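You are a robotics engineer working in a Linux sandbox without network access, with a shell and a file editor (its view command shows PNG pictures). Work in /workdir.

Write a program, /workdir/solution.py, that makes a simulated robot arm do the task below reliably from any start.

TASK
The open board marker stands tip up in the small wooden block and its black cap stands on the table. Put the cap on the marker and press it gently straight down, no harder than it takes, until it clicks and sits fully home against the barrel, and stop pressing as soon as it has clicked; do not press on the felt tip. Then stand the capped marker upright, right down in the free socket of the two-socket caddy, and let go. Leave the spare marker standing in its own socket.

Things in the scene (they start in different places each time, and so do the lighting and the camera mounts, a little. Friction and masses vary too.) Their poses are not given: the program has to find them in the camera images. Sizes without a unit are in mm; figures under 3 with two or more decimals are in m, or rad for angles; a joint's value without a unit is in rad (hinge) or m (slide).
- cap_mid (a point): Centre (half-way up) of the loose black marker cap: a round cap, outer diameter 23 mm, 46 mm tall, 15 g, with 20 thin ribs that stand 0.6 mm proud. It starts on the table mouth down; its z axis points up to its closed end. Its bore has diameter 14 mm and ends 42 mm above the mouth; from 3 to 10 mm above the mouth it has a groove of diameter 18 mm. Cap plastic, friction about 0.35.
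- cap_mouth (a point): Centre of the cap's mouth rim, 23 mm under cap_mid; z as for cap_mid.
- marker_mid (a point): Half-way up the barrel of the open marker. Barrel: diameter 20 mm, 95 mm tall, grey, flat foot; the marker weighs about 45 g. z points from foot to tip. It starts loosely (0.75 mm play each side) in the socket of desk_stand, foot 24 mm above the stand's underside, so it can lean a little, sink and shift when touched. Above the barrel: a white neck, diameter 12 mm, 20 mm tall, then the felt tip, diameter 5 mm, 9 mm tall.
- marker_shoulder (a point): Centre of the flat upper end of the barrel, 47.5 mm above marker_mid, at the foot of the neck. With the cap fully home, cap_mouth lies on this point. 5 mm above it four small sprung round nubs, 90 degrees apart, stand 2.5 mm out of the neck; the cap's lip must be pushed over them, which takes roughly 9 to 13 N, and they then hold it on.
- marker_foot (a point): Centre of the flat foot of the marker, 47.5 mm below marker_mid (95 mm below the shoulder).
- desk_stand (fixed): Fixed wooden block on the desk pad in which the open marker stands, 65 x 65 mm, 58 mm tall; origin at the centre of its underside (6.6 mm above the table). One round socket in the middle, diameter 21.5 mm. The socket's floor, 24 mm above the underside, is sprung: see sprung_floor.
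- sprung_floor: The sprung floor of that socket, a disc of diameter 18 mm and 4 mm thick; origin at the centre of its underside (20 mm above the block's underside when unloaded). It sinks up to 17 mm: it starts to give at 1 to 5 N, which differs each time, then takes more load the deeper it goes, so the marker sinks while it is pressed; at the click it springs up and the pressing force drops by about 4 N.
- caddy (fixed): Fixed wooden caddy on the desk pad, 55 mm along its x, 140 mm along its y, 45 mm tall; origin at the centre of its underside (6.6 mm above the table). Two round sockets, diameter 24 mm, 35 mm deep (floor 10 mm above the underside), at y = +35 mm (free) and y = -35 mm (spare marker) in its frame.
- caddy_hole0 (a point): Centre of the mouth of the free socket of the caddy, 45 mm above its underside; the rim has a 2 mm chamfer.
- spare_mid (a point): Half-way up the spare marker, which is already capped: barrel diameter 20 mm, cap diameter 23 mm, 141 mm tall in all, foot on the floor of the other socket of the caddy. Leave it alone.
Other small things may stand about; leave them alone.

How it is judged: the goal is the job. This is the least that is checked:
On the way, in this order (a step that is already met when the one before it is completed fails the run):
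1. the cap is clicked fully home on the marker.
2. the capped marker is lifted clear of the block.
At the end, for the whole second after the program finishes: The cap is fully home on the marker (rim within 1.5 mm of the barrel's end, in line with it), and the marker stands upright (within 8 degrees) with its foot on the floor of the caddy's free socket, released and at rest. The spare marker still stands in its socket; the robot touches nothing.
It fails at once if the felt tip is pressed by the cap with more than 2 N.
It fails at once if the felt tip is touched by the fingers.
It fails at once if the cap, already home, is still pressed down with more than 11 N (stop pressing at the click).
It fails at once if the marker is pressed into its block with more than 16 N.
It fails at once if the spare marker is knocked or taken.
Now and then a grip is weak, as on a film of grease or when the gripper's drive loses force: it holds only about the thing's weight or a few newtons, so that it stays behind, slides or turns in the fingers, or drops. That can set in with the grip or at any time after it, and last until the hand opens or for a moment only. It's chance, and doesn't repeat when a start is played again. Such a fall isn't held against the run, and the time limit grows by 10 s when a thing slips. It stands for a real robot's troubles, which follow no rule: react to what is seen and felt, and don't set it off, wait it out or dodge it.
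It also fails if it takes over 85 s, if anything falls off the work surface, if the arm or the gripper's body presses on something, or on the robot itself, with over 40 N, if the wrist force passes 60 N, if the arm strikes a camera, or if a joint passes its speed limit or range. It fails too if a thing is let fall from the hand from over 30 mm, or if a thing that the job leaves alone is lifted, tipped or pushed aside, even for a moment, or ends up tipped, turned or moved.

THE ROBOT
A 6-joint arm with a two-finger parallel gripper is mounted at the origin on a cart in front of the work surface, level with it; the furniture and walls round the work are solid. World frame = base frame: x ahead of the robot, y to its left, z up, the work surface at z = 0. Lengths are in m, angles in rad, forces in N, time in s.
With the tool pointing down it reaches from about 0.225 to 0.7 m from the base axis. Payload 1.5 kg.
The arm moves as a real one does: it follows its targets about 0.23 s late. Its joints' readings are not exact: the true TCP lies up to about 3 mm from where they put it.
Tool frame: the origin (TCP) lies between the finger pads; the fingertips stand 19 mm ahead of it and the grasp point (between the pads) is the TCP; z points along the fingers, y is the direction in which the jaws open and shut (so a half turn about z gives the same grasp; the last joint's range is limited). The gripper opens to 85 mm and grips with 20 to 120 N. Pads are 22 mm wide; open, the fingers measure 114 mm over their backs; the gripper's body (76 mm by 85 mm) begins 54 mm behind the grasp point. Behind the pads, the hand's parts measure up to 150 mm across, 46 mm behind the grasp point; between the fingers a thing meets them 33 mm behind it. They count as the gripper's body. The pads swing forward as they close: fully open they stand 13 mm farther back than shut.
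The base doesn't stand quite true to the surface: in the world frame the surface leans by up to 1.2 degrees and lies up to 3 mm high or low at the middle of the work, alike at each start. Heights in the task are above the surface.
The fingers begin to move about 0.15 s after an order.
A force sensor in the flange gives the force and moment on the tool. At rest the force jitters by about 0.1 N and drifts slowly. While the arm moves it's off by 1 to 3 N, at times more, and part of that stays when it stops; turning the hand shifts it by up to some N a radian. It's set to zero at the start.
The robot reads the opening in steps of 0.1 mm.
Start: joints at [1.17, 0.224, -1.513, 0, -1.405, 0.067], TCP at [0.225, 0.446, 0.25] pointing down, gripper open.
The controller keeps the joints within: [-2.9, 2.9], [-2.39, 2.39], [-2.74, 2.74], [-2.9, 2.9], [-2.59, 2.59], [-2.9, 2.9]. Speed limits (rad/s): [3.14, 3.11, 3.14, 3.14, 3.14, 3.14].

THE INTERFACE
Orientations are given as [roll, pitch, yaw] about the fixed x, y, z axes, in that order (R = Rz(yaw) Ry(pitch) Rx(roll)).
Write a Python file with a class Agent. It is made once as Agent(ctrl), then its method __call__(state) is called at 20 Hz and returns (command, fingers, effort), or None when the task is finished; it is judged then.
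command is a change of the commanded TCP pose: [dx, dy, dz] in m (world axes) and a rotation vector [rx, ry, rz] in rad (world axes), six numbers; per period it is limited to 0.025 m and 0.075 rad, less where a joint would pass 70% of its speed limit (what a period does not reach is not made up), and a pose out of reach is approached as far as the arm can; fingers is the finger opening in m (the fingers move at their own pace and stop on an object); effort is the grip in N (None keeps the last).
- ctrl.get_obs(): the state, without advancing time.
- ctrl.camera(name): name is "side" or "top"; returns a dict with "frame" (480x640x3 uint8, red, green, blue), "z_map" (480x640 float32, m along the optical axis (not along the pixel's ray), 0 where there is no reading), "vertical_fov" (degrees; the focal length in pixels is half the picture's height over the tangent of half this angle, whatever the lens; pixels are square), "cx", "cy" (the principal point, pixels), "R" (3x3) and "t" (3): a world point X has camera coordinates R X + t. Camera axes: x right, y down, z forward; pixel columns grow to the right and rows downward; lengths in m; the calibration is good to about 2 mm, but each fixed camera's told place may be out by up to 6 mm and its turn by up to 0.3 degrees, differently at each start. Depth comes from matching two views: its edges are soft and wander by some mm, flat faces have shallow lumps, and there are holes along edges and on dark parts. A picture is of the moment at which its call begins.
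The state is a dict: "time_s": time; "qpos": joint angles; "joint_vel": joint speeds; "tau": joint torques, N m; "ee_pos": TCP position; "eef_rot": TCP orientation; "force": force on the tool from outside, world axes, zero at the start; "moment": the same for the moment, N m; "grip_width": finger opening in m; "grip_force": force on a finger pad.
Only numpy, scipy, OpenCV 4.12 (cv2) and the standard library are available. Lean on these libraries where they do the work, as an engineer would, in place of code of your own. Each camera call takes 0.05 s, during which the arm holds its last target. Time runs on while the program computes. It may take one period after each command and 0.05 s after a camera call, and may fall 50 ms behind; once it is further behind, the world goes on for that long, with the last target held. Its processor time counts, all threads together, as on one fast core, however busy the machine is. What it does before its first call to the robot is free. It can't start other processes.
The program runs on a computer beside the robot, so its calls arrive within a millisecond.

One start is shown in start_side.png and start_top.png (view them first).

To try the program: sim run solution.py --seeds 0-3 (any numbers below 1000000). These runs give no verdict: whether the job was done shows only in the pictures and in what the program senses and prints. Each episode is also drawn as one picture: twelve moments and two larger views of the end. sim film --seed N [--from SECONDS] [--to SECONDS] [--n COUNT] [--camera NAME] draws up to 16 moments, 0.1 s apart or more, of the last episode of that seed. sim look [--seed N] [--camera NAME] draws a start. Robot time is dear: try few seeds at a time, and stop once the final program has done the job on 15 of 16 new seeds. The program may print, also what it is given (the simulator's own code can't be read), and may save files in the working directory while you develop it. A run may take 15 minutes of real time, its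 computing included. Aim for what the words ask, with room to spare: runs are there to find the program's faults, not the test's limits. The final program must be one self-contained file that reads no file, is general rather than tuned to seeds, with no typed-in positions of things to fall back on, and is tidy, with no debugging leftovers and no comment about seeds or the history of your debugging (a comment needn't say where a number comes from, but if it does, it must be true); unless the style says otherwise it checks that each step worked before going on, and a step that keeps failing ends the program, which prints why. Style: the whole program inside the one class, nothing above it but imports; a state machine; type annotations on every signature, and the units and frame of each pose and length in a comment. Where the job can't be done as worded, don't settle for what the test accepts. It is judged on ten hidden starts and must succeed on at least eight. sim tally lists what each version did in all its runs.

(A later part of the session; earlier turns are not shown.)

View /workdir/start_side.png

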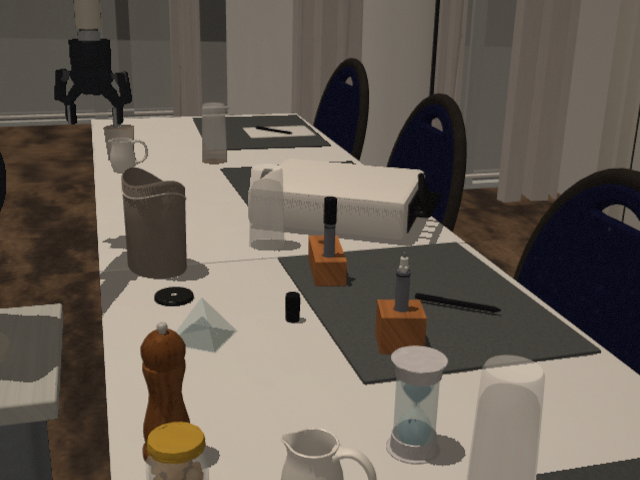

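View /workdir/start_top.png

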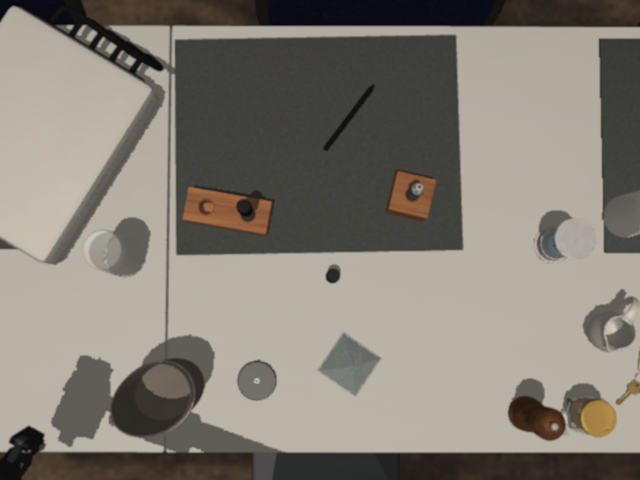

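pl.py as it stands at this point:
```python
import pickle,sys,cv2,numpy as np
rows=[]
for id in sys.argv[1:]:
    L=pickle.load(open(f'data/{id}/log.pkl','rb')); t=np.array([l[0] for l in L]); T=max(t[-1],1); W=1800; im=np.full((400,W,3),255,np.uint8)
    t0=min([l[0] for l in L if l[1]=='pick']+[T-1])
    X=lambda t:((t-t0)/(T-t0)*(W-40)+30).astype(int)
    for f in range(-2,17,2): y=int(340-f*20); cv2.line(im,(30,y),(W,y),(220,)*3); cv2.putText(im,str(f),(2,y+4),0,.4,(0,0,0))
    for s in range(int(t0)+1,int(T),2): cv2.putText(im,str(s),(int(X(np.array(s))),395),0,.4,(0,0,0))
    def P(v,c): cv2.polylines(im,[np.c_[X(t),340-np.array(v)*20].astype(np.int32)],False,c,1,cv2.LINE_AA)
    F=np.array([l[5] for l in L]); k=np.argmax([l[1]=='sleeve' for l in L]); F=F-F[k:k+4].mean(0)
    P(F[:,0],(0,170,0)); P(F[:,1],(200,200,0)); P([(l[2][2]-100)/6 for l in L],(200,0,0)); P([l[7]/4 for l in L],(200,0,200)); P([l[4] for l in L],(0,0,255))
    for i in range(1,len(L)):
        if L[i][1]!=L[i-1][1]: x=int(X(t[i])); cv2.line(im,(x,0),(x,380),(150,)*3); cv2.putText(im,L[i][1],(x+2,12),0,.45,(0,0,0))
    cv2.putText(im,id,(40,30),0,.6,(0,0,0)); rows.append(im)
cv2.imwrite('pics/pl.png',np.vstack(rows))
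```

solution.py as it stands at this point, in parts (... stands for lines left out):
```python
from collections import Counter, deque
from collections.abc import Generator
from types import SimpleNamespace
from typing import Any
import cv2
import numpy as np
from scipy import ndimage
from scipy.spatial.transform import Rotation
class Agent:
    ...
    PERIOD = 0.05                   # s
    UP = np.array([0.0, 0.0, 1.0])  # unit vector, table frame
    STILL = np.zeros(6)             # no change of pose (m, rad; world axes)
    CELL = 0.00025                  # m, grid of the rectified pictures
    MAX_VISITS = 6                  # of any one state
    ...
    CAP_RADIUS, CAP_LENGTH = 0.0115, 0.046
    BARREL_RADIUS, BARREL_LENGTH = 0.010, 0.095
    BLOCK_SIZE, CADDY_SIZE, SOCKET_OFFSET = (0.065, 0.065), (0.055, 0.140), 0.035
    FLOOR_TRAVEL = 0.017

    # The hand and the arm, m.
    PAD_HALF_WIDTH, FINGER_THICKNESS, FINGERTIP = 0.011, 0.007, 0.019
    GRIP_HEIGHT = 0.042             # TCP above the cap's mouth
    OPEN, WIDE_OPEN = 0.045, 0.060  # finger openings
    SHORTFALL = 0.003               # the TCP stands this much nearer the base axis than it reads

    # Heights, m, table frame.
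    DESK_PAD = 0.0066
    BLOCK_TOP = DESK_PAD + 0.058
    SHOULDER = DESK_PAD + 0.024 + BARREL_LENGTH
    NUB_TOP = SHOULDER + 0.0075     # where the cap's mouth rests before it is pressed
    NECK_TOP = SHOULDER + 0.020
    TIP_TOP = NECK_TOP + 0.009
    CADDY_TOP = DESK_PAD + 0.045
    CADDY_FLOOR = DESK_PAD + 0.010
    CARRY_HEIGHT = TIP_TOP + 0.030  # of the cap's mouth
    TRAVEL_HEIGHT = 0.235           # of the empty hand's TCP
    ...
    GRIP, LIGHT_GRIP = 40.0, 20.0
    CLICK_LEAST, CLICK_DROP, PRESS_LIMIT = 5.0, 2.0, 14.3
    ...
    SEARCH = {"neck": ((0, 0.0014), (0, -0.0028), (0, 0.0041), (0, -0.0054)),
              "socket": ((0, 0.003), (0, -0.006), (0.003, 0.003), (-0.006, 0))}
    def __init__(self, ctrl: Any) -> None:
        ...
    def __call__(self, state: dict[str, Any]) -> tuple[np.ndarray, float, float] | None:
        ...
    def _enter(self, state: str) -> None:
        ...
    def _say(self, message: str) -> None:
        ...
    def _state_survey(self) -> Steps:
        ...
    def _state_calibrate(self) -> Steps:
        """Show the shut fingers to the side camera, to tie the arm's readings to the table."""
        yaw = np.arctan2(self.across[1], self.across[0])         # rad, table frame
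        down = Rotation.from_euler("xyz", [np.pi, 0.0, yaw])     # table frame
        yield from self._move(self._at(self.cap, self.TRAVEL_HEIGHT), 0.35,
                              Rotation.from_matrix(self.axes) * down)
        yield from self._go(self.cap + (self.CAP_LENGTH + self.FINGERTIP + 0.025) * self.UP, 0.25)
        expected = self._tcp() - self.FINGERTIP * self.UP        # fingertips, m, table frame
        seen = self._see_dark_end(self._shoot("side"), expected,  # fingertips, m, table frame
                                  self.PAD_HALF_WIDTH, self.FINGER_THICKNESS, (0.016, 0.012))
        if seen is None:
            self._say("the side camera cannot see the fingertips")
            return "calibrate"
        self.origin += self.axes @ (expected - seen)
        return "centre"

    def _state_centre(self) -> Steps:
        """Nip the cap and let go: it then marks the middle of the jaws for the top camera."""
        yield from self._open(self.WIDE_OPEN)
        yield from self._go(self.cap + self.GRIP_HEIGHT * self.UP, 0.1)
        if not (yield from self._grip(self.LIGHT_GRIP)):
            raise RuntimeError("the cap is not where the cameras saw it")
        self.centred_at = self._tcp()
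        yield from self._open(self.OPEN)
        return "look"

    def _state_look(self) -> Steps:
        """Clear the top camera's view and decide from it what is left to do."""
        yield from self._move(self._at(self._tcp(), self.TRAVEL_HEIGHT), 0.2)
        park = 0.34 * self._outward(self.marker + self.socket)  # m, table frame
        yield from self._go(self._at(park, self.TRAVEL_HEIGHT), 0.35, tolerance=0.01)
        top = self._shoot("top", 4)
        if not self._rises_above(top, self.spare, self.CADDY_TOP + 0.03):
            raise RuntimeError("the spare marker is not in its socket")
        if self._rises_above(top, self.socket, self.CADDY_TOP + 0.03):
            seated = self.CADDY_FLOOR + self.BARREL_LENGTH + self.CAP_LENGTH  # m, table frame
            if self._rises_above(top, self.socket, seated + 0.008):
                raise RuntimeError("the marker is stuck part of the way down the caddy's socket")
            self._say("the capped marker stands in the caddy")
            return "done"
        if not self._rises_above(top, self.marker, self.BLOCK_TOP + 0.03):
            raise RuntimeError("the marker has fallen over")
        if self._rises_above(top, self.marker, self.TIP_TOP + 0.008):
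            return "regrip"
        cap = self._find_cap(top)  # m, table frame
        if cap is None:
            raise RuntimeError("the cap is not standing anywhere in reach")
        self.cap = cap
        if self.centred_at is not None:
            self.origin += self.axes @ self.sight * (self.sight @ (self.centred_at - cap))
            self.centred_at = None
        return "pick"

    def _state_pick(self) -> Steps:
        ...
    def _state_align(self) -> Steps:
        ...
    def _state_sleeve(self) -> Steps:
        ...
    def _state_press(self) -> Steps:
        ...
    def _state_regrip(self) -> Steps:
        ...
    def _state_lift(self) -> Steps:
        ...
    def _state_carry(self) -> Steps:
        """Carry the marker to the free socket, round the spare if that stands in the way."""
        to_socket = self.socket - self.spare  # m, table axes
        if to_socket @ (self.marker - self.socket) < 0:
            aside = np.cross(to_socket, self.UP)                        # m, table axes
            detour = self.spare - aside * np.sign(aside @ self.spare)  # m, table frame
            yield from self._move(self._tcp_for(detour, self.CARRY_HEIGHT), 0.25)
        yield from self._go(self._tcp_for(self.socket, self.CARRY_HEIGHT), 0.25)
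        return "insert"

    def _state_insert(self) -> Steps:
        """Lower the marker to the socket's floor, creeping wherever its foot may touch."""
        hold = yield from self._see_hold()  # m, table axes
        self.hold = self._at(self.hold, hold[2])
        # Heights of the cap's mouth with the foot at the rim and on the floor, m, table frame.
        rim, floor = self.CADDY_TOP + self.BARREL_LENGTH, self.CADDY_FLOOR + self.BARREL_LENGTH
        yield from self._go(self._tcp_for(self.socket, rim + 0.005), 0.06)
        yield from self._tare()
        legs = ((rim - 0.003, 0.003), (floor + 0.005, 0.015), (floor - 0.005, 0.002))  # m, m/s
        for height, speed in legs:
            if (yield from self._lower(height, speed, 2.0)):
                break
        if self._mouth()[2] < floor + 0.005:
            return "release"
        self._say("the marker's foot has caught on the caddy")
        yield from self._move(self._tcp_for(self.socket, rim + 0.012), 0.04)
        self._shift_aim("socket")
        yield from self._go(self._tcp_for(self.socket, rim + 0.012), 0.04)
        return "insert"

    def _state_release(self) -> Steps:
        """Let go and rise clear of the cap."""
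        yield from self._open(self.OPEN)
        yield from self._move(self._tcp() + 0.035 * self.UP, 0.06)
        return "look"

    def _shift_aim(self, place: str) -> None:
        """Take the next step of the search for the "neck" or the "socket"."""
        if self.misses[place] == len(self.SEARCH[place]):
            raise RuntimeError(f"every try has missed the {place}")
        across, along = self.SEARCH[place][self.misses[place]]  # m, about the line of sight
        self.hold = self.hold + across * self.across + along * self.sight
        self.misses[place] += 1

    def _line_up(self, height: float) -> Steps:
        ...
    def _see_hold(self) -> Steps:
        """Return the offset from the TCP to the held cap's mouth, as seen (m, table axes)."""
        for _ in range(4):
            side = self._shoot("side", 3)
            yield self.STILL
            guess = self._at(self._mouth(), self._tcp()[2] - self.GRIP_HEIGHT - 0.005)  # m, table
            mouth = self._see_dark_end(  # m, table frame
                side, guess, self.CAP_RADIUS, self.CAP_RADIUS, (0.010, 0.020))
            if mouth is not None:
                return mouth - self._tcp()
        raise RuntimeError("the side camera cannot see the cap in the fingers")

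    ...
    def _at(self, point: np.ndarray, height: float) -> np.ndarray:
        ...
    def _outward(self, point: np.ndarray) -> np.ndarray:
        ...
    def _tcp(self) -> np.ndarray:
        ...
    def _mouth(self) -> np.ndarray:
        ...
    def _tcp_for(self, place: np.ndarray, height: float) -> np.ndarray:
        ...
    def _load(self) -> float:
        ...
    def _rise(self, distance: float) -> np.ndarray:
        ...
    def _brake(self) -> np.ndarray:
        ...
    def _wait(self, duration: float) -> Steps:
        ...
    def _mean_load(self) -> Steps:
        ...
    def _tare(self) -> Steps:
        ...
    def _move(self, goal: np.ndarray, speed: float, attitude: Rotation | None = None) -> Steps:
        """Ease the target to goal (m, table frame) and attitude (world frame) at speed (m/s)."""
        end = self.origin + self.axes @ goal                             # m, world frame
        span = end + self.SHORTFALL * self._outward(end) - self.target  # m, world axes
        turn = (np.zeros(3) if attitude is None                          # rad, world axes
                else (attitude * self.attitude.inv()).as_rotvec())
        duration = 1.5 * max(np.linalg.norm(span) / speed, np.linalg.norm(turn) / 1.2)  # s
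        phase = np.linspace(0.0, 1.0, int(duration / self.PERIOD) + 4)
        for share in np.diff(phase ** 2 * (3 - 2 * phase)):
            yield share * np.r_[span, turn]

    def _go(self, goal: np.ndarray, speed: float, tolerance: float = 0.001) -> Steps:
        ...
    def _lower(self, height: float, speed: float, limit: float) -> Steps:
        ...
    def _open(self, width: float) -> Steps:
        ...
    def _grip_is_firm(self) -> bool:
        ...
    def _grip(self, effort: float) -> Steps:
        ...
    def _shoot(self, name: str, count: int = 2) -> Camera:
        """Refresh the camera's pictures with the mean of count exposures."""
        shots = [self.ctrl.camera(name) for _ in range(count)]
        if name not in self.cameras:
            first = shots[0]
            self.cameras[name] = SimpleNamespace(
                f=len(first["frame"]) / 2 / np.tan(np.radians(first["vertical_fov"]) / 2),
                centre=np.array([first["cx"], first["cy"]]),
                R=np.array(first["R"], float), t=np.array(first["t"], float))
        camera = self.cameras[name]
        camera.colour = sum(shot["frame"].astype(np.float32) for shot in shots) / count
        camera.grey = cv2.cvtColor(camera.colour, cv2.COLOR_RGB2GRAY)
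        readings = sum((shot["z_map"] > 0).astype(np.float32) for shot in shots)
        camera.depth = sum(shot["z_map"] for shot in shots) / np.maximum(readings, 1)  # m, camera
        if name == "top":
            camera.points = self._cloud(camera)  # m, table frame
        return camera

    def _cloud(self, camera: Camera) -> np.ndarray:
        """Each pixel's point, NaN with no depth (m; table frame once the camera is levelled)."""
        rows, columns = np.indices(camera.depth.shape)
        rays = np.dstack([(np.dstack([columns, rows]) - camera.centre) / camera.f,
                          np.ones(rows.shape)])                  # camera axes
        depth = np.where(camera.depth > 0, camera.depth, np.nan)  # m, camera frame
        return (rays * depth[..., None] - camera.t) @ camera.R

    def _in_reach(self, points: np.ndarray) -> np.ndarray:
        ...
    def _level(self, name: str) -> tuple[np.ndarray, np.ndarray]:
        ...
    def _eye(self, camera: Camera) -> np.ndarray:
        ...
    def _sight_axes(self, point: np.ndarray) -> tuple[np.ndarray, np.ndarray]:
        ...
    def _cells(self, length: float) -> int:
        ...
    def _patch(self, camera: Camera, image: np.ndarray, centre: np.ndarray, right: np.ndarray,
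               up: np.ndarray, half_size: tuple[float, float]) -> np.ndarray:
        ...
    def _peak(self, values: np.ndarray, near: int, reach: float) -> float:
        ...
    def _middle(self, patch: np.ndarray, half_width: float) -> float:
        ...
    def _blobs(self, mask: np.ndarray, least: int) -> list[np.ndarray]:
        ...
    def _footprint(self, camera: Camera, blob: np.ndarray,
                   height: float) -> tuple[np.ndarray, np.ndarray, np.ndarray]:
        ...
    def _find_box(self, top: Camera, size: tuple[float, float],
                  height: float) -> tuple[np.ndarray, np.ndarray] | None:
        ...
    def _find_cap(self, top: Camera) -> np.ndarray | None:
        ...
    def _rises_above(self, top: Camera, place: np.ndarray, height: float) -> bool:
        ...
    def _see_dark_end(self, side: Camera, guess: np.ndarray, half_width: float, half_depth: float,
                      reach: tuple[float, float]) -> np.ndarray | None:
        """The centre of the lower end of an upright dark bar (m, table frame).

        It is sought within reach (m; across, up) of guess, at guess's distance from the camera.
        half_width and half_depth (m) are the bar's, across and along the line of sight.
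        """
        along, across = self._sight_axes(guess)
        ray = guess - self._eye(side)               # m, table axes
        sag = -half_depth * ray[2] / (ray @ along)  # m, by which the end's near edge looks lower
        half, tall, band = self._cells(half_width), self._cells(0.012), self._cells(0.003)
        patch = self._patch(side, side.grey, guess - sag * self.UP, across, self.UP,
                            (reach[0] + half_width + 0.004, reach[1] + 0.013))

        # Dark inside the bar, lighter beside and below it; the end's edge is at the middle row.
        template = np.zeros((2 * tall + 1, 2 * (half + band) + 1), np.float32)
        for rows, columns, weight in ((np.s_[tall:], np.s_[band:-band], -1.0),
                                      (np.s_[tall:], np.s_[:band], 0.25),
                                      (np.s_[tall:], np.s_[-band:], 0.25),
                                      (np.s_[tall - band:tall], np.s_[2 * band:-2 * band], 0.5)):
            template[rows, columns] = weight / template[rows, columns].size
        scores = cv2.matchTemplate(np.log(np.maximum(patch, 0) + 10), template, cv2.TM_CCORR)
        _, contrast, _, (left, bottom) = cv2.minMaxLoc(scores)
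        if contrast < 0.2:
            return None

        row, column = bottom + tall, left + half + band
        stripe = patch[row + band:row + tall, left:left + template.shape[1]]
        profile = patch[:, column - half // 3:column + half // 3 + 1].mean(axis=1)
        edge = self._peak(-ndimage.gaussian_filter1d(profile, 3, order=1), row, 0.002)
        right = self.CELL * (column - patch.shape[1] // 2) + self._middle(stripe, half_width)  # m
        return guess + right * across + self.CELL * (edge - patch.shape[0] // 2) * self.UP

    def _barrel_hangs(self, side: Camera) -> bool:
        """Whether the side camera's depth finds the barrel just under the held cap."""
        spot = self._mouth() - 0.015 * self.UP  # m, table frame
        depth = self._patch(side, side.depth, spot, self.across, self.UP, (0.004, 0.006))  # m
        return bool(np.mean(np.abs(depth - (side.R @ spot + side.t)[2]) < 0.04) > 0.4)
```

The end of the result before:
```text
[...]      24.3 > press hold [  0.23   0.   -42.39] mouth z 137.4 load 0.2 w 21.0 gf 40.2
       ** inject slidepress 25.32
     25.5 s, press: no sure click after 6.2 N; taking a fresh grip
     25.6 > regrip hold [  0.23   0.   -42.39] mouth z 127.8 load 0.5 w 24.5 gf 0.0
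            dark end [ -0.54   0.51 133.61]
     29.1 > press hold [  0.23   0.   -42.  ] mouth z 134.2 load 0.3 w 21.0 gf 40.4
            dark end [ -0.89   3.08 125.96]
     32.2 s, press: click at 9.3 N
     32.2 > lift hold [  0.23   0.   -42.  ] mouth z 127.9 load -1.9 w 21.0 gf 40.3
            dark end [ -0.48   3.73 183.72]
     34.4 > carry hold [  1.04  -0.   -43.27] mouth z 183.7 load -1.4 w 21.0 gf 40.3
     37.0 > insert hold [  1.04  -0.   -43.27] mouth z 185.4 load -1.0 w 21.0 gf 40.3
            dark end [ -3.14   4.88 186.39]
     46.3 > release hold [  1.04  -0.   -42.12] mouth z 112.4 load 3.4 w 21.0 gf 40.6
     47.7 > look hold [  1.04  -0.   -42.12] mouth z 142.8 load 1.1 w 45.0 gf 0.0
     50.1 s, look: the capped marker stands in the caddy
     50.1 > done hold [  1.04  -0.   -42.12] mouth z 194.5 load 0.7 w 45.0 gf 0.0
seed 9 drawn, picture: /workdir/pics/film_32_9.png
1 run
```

```bash
cd /workdir; python3 pl.py 9585 2580 6822 7406; python3 - <<'E'
import pickle,os,numpy as np
for id in sorted(d for d in os.listdir('data') if d.isdigit()):
    L=pickle.load(open(f'data/{id}/log.pkl','rb'))
    H=[l for l in L if l[1] in('align','sleeve','press','lift','carry','insert')]
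    P=np.array([l[4] for l in L if l[1] in('press','lift')]); k=np.argmin(np.diff(P))
    print(id,'min grip %.1f'%min(l[7] for l in H),'peak %.1f after %.1f'%(P[:k+1].max(),P[k+1:].max()),'insert %.1f'%max(l[4] for l in L if l[1]=='insert'))
E
```

View /workdir/pics/pl.png

```text
0988 min grip 39.1 peak 9.6 after 5.8 insert 3.5
1249 min grip 39.1 peak 8.5 after -0.3 insert 3.5
1519 min grip 40.1 peak 9.9 after 6.6 insert 3.1
2580 min grip 0.0 peak 8.5 after 5.8 insert 3.8
2863 min grip 39.1 peak 8.0 after 5.2 insert 3.3
3144 min grip 40.2 peak 7.5 after 4.5 insert 3.3
3357 min grip 39.1 peak 9.9 after 0.6 insert 3.5
4303 min grip 39.1 peak 8.1 after 4.9 insert 3.5
4339 min grip 39.1 peak 10.0 after -0.3 insert 3.5
5452 min grip 39.1 peak 8.5 after 4.5 insert 3.6
5550 min grip 40.3 peak 9.2 after 0.2 insert 3.5
6822 min grip 39.1 peak 6.0 after 8.5 insert 3.3
7406 min grip 0.0 peak 6.2 after 9.3 insert 3.5
7988 min grip 40.3 peak 11.1 after 1.5 insert 3.2
8410 min grip 39.5 peak 8.0 after 6.0 insert 3.2
9585 min grip 3.0 peak 10.6 after 7.3 insert 3.8
```

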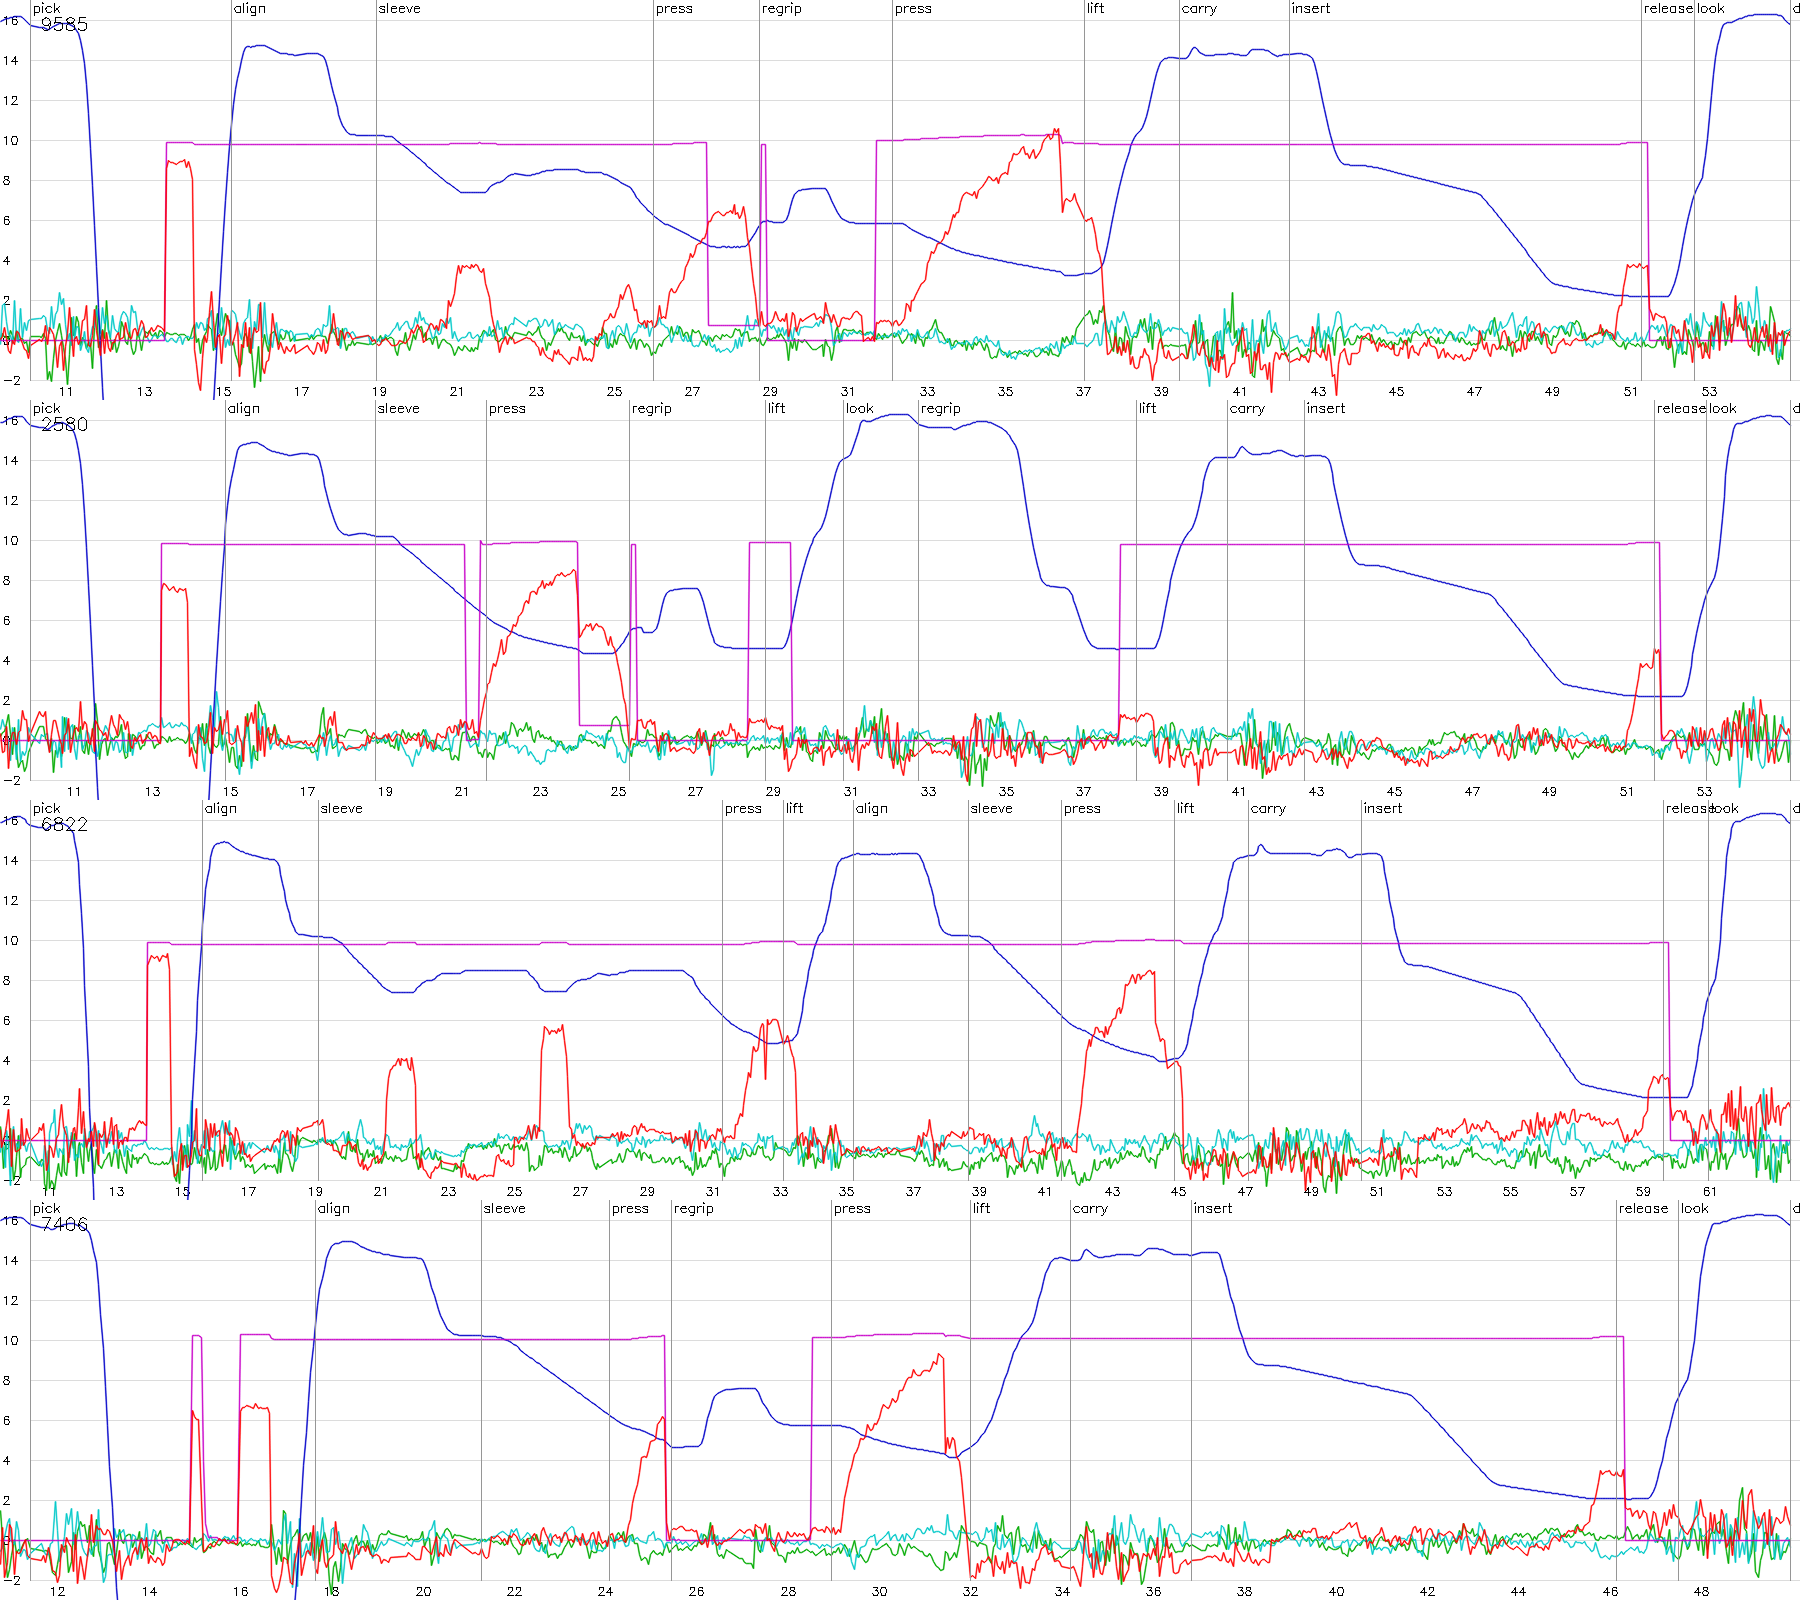

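```bash
cd /workdir; python3 - <<'E'
s=open('solution.py').read()
def R(a,b):
    global s
    assert s.count(a)==1,a
    s=s.replace(a,b)
R('''            raise RuntimeError("the cap is not where the cameras saw it")
''','''            yield from self._park()
            return "survey"
''')
R('''        yield from self._move(self._at(self._tcp(), self.TRAVEL_HEIGHT), 0.2)
        park = 0.34 * self._outward(self.marker + self.socket)  # m, table frame
        yield from self._go(self._at(park, self.TRAVEL_HEIGHT), 0.35, tolerance=0.01)
''','''        yield from self._park()
''')
R('''    def _shift_aim(''','''    def _park(self) -> Steps:
        """Rise, then draw the hand back towards the base, out of the top camera's way."""
        yield from self._move(self._at(self._tcp(), self.TRAVEL_HEIGHT), 0.2)
        place = self.PARK_RADIUS * self._outward(self.marker + self.socket)  # m, table frame
        yield from self._go(self._at(place, self.TRAVEL_HEIGHT), 0.35, tolerance=0.01)

    def _shift_aim(''')
R('''than it reads
''','''than it reads
    PARK_RADIUS = 0.34              # of the TCP from the base axis while the top camera looks
''')
R('''        yaw = np.arctan2(self.across[1], self.across[0])         # rad, table frame
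        down = Rotation.from_euler("xyz", [np.pi, 0.0, yaw])     # table frame
''','''        self.opening = 0.0
        yaw = np.arctan2(self.across[1], self.across[0])      # rad, table frame
        down = Rotation.from_euler("xyz", [np.pi, 0.0, yaw])  # the tool's attitude, table frame
''')
R("* self.UP        # fingertips, m, table frame","* self.UP         # fingertips, m, table frame")
R("self.UP)                        # m, table axes\n            detour","self.UP)                       # m, table axes\n            detour")
R("goal                             # m, world frame","goal                            # m, world frame")
R("is None                          # rad, world axes","is None                         # rad, world axes")
R("np.ones(rows.shape)])                  # camera axes","np.ones(rows.shape)])                   # camera axes")
R('''            guess = self._at(self._mouth(), self._tcp()[2] - self.GRIP_HEIGHT - 0.005)  # m, table
''','''            height = self._tcp()[2] - self.GRIP_HEIGHT - 0.005  # m, table frame
''')
R("side, guess, self.CAP_RADIUS, self.CAP_RADIUS, (0.010, 0.020))","side, self._at(self._mouth(), height),\n                self.CAP_RADIUS, self.CAP_RADIUS, (0.010, 0.020))")
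R('''        legs = ((rim - 0.003, 0.003), (floor + 0.005, 0.015), (floor - 0.005, 0.002))  # m, m/s
''','''        # Each leg: the height it ends at (m, table frame) and its speed (m/s).
        legs = ((rim - 0.003, 0.003), (floor + 0.005, 0.015), (floor - 0.005, 0.002))
''')
R('''        camera.depth = sum(shot["z_map"] for shot in shots) / np.maximum(readings, 1)  # m, camera
''','''        total = sum(shot["z_map"] for shot in shots)    # m, camera frame
        camera.depth = total / np.maximum(readings, 1)  # m, camera frame
''')
R('''        right = self.CELL * (column - patch.shape[1] // 2) + self._middle(stripe, half_width)  # m
        return guess + right * across + self.CELL * (edge - patch.shape[0] // 2) * self.UP
''','''        # Offsets from the guess, m, across the line of sight and up from the table.
        right = self.CELL * (column - patch.shape[1] // 2) + self._middle(stripe, half_width)
        up = self.CELL * (edge - patch.shape[0] // 2)
        return guess + right * across + up * self.UP
''')
R('''        depth = self._patch(side, side.depth, spot, self.across, self.UP, (0.004, 0.006))  # m
''','''        depth = self._patch(  # m, camera frame
            side, side.depth, spot, self.across, self.UP, (0.004, 0.006))
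''')
open('solution.py','w').write(s)
E
awk 'length>100' solution.py; sim run solution.py --seeds 100-107 > f1.txt; cat f1.txt
```

```text
seed 100: ran (42.56 s, 0.06 s of it while the program computed)
  peaks (forces smoothed over 0.04 s; joint_speed as a share of its limit): {'wrist_N': 9.08, 'joint_speed': 0.34}
  printed:
     24.0 s, press: click at 8.1 N
     41.1 s, look: the capped marker stands in the caddy
seed 101: ran (49.2 s)
  peaks (forces smoothed over 0.04 s; joint_speed as a share of its limit): {'wrist_N': 10.25, 'joint_speed': 0.37}
  printed:
     21.6 s, press: no sure click after -0.4 N; taking a fresh grip
     28.8 s, press: click at 9.5 N
     47.7 s, look: the capped marker stands in the caddy
seed 102: ran (45.27 s, 0.07 s of it while the program computed)
  peaks (forces smoothed over 0.04 s; joint_speed as a share of its limit): {'wrist_N': 7.87, 'joint_speed': 0.33}
  printed:
      7.1 s, centre: the grip is weak
      8.2 s, centre: the grip is weak
     26.9 s, press: click at 7.6 N
     43.8 s, look: the capped marker stands in the caddy
seed 103: ran (45.56 s, 0.06 s of it while the program computed)
  peaks (forces smoothed over 0.04 s; joint_speed as a share of its limit): {'wrist_N': 8.63, 'joint_speed': 0.32}
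  printed:
     25.7 s, press: click at 8.0 N
     44.1 s, look: the capped marker stands in the caddy
seed 104: ran (46.07 s, 0.07 s of it while the program computed)
  peaks (forces smoothed over 0.04 s; joint_speed as a share of its limit): {'wrist_N': 10.24, 'joint_speed': 0.33}
  printed:
     27.2 s, press: click at 10.6 N
     44.6 s, look: the capped marker stands in the caddy
seed 105: ran (44.13 s, 0.07 s of it while the program computed)
  peaks (forces smoothed over 0.04 s; joint_speed as a share of its limit): {'wrist_N': 8.93, 'joint_speed': 0.32}
  printed:
     25.5 s, press: click at 9.0 N
     42.6 s, look: the capped marker stands in the caddy
seed 106: ran (46.51 s, 0.06 s of it while the program computed)
  peaks (forces smoothed over 0.04 s; joint_speed as a share of its limit): {'wrist_N': 7.86, 'joint_speed': 0.37}
  printed:
     26.0 s, press: click at 8.2 N
     45.0 s, look: the capped marker stands in the caddy
seed 107: ran (49.25 s)
  peaks (forces smoothed over 0.04 s; joint_speed as a share of its limit): {'wrist_N': 9.18, 'joint_speed': 0.31}
  printed:
     22.4 s, sleeve: the cap has stopped short of the nubs
     30.1 s, press: click at 10.1 N
     47.8 s, look: the capped marker stands in the caddy
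seed 100 drawn, picture: /workdir/pics/film_40_100.png
seed 101 drawn, picture: /workdir/pics/film_40_101.png
seed 102 drawn, picture: /workdir/pics/film_40_102.png
seed 103 drawn, picture: /workdir/pics/film_40_103.png
seed 104 drawn, picture: /workdir/pics/film_40_104.png
seed 105 drawn, picture: /workdir/pics/film_40_105.png
seed 106 drawn, picture: /workdir/pics/film_40_106.png
seed 107 drawn, picture: /workdir/pics/film_40_107.png
8 run
```

```bash
cd /workdir; sim run solution.py --seeds 108-115 > f2.txt; cat f2.txt; sim film --seed 101 --from 15 --to 30 --n 16 --camera side
```

```text
seed 108: ran (44.63 s, 0.13 s of it while the program computed)
  peaks (forces smoothed over 0.04 s; joint_speed as a share of its limit): {'wrist_N': 7.6, 'joint_speed': 0.33}
  printed:
     24.6 s, press: click at 8.0 N
     43.1 s, look: the capped marker stands in the caddy
seed 109: ran (46.62 s, 0.07 s of it while the program computed)
  peaks (forces smoothed over 0.04 s; joint_speed as a share of its limit): {'wrist_N': 8.39, 'joint_speed': 0.35}
  printed:
     26.7 s, press: click at 10.1 N
     45.1 s, look: the capped marker stands in the caddy
seed 110: ran (46.28 s, 0.07 s of it while the program computed)
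  peaks (forces smoothed over 0.04 s; joint_speed as a share of its limit): {'wrist_N': 10.7, 'joint_speed': 0.37}
  printed:
     27.2 s, press: click at 11.9 N
     44.8 s, look: the capped marker stands in the caddy
seed 111: ran (44.34 s, 0.09 s of it while the program computed)
  peaks (forces smoothed over 0.04 s; joint_speed as a share of its limit): {'wrist_N': 8.28, 'joint_speed': 0.33}
  printed:
     25.1 s, press: click at 8.8 N
     42.8 s, look: the capped marker stands in the caddy
seed 112: ran (45.85 s)
  peaks (forces smoothed over 0.04 s; joint_speed as a share of its limit): {'wrist_N': 9.43, 'joint_speed': 0.3}
  printed:
     26.4 s, press: click at 9.5 N
     44.4 s, look: the capped marker stands in the caddy
seed 113: ran (44.46 s, 0.06 s of it while the program computed)
  peaks (forces smoothed over 0.04 s; joint_speed as a share of its limit): {'wrist_N': 8.51, 'joint_speed': 0.33}
  printed:
     25.9 s, press: click at 8.5 N
     43.0 s, look: the capped marker stands in the caddy
seed 114: ran (50.7 s, 0.1 s of it while the program computed)
  peaks (forces smoothed over 0.04 s; joint_speed as a share of its limit): {'wrist_N': 11.46, 'joint_speed': 0.35}
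  printed:
     22.9 s, press: no sure click after 1.2 N; taking a fresh grip
     31.3 s, press: click at 12.3 N
     49.2 s, look: the capped marker stands in the caddy
seed 115: ran (46.28 s, 0.08 s of it while the program computed)
  peaks (forces smoothed over 0.04 s; joint_speed as a share of its limit): {'wrist_N': 9.14, 'joint_speed': 0.36}
  printed:
     14.1 s, pick: the grip is weak
     26.7 s, press: click at 8.5 N
     44.8 s, look: the capped marker stands in the caddy
seed 108 drawn, picture: /workdir/pics/film_48_108.png
seed 109 drawn, picture: /workdir/pics/film_48_109.png
seed 110 drawn, picture: /workdir/pics/film_48_110.png
seed 111 drawn, picture: /workdir/pics/film_48_111.png
seed 112 drawn, picture: /workdir/pics/film_48_112.png
seed 113 drawn, picture: /workdir/pics/film_48_113.png
seed 114 drawn, picture: /workdir/pics/film_48_114.png
seed 115 drawn, picture: /workdir/pics/film_48_115.png
8 run
picture: /workdir/pics/part_0_101.png
```

```bash
cd /workdir; python3 - <<'E'
import cv2,numpy as np,glob
T=[]
for s in range(100,116):
    im=cv2.imread(glob.glob(f'pics/film_4[08]_{s}.png')[0]); a=im[675+130:675+350,600+220:600+450]; b=im[675+90:675+310,130:450]
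    t=cv2.resize(np.hstack([a,b[:,:]]),None,fx=.88,fy=.88*1.0,interpolation=cv2.INTER_AREA); t=(255*(t/255)**.75).astype(np.uint8); cv2.putText(t,str(s),(3,16),0,.6,(0,255,255),2); T.append(t)
cv2.imwrite('pics/ends.png',np.vstack([np.hstack(T[i:i+4]) for i in range(0,16,4)]))
E
sim tally
```

View /workdir/pics/ends.png

View /workdir/pics/part_0_101.png

```text
version 1, grab.py: 8 runs, on seeds 0-7; peak wrist force 0 N, highest fall 0 mm, largest shift of a thing to be left alone 0 mm
version 2, ex1.py: 1 runs, on seeds 0; peak wrist force 10 N, highest fall 0 mm, largest shift of a thing to be left alone 0 mm
version 3, ex1.py: 1 runs, on seeds 0; peak wrist force 10 N, highest fall 0 mm, largest shift of a thing to be left alone 0 mm
version 4, dev.py: 4 runs, on seeds 1-4; peak wrist force 10 N, highest fall 0 mm, largest shift of a thing to be left alone 0 mm
version 5, dev.py: 12 runs, on seeds 5-16; peak wrist force 13 N, highest fall 0 mm, largest shift of a thing to be left alone 0 mm
version 6, ex2.py: 2 runs, on seeds 11-12; peak wrist force 1 N, highest fall 0 mm, largest shift of a thing to be left alone 0 mm
version 7, injA.py: 1 runs, on seeds 7; peak wrist force 10 N, highest fall 0 mm, largest shift of a thing to be left alone 0 mm
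version 8, injB.py: 1 runs, on seeds 11; peak wrist force 8 N, highest fall 2 mm, largest shift of a thing to be left alone 0 mm
version 9, injC.py: 1 runs, on seeds 12; peak wrist force 9 N, highest fall 0 mm, largest shift of a thing to be left alone 0 mm
version 10, injD.py: 1 runs, on seeds 9; peak wrist force 8 N, highest fall 1 mm, largest shift of a thing to be left alone 0 mm
version 11, solution.py as it stands: 16 runs, on seeds 100-115; peak wrist force 12 N, highest fall 0 mm, largest shift of a thing to be left alone 0 mm
```

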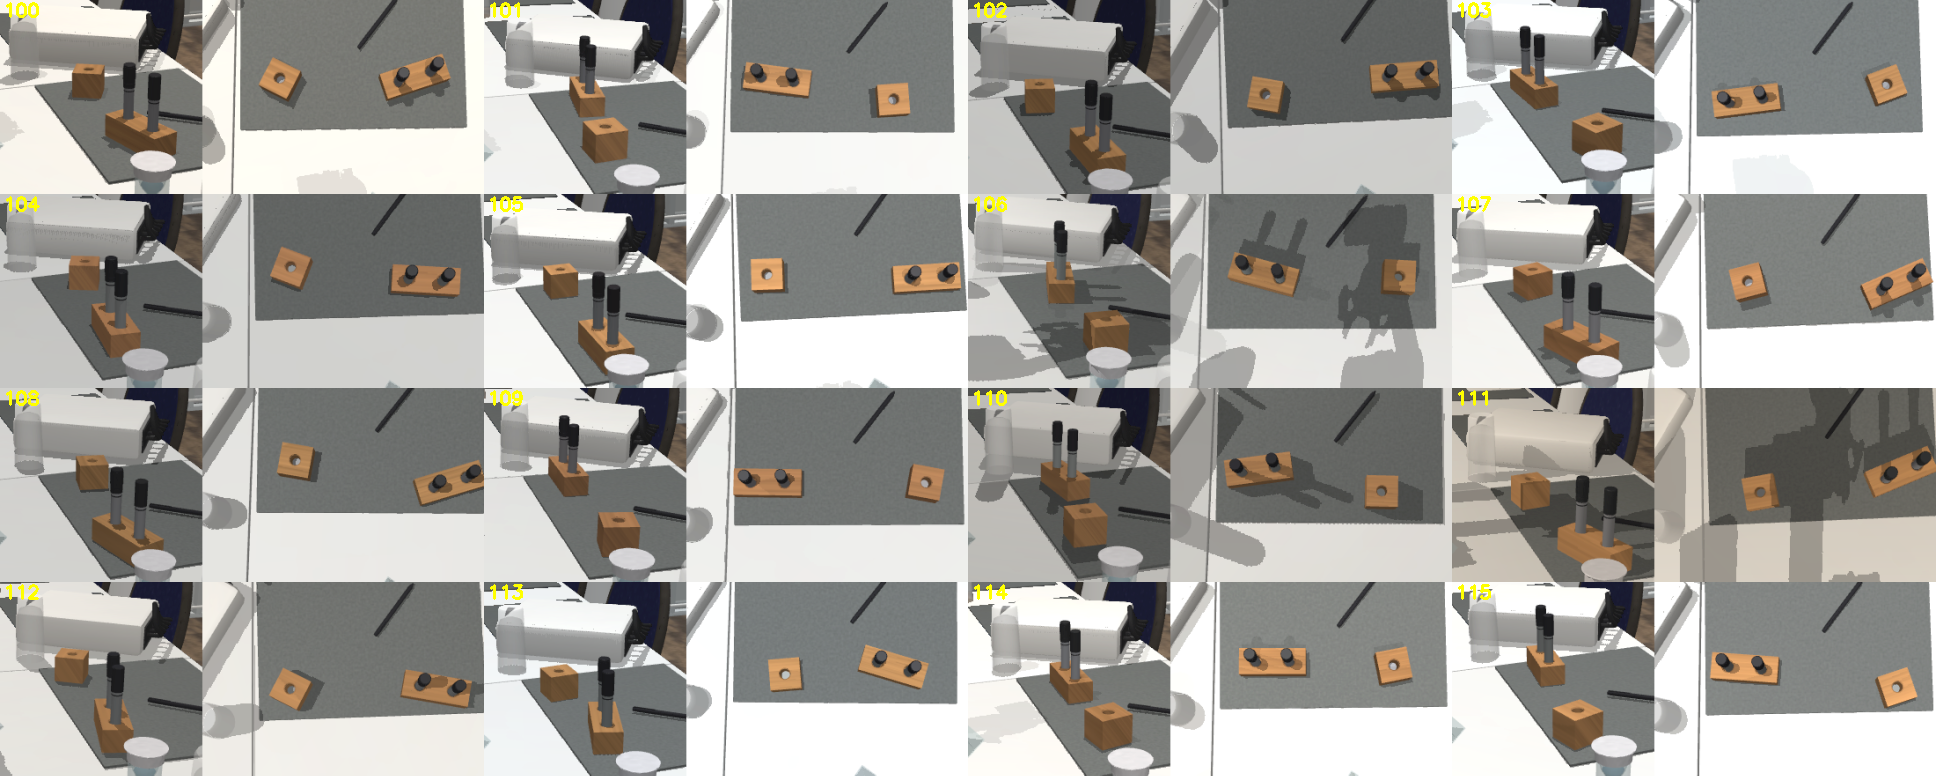

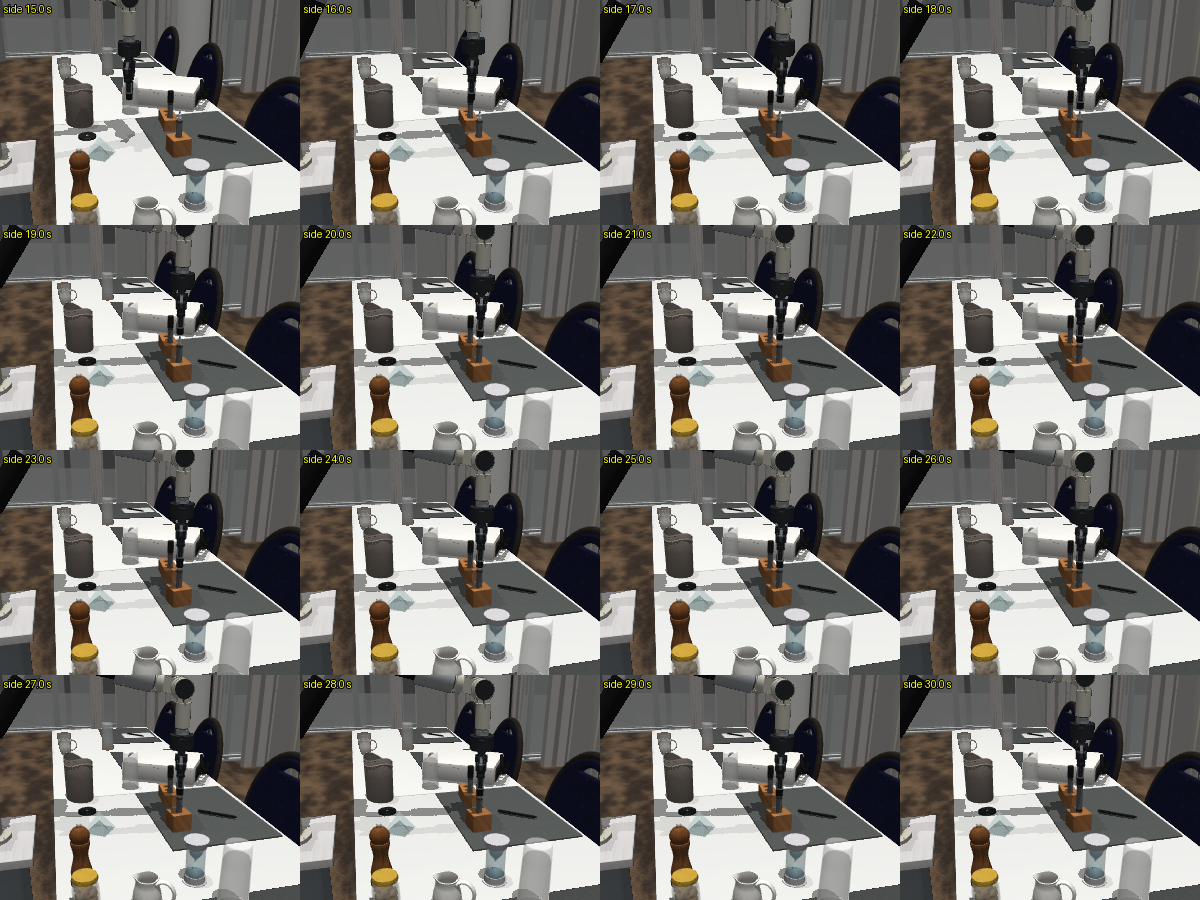

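```bash
cd /workdir; mkdir -p dev && for f in *.py *.txt data; do [ "$f" = solution.py ] || mv "$f" dev/; done; rm -rf __pycache__; ls; python3 - <<'E'
import ast
t=ast.parse(open('solution.py').read())
print([type(n).__name__ for n in t.body])
print('unannotated:',[f.name for f in ast.walk(t) if isinstance(f,ast.FunctionDef) and (f.returns is None or any(a.annotation is None for a in f.args.args[1:]))])
E
grep -niE "seed|open\(['\"]|pickle|debug" solution.py; sim tally | tail -1
```

```text
dev
pics
solution.py
start_side.png
start_top.png
['ImportFrom', 'ImportFrom', 'ImportFrom', 'ImportFrom', 'Import', 'Import', 'ImportFrom', 'ImportFrom', 'ClassDef']
unannotated: []
version 11, solution.py as it stands: 16 runs, on seeds 100-115; peak wrist force 12 N, highest fall 0 mm, largest shift of a thing to be left alone 0 mm
```

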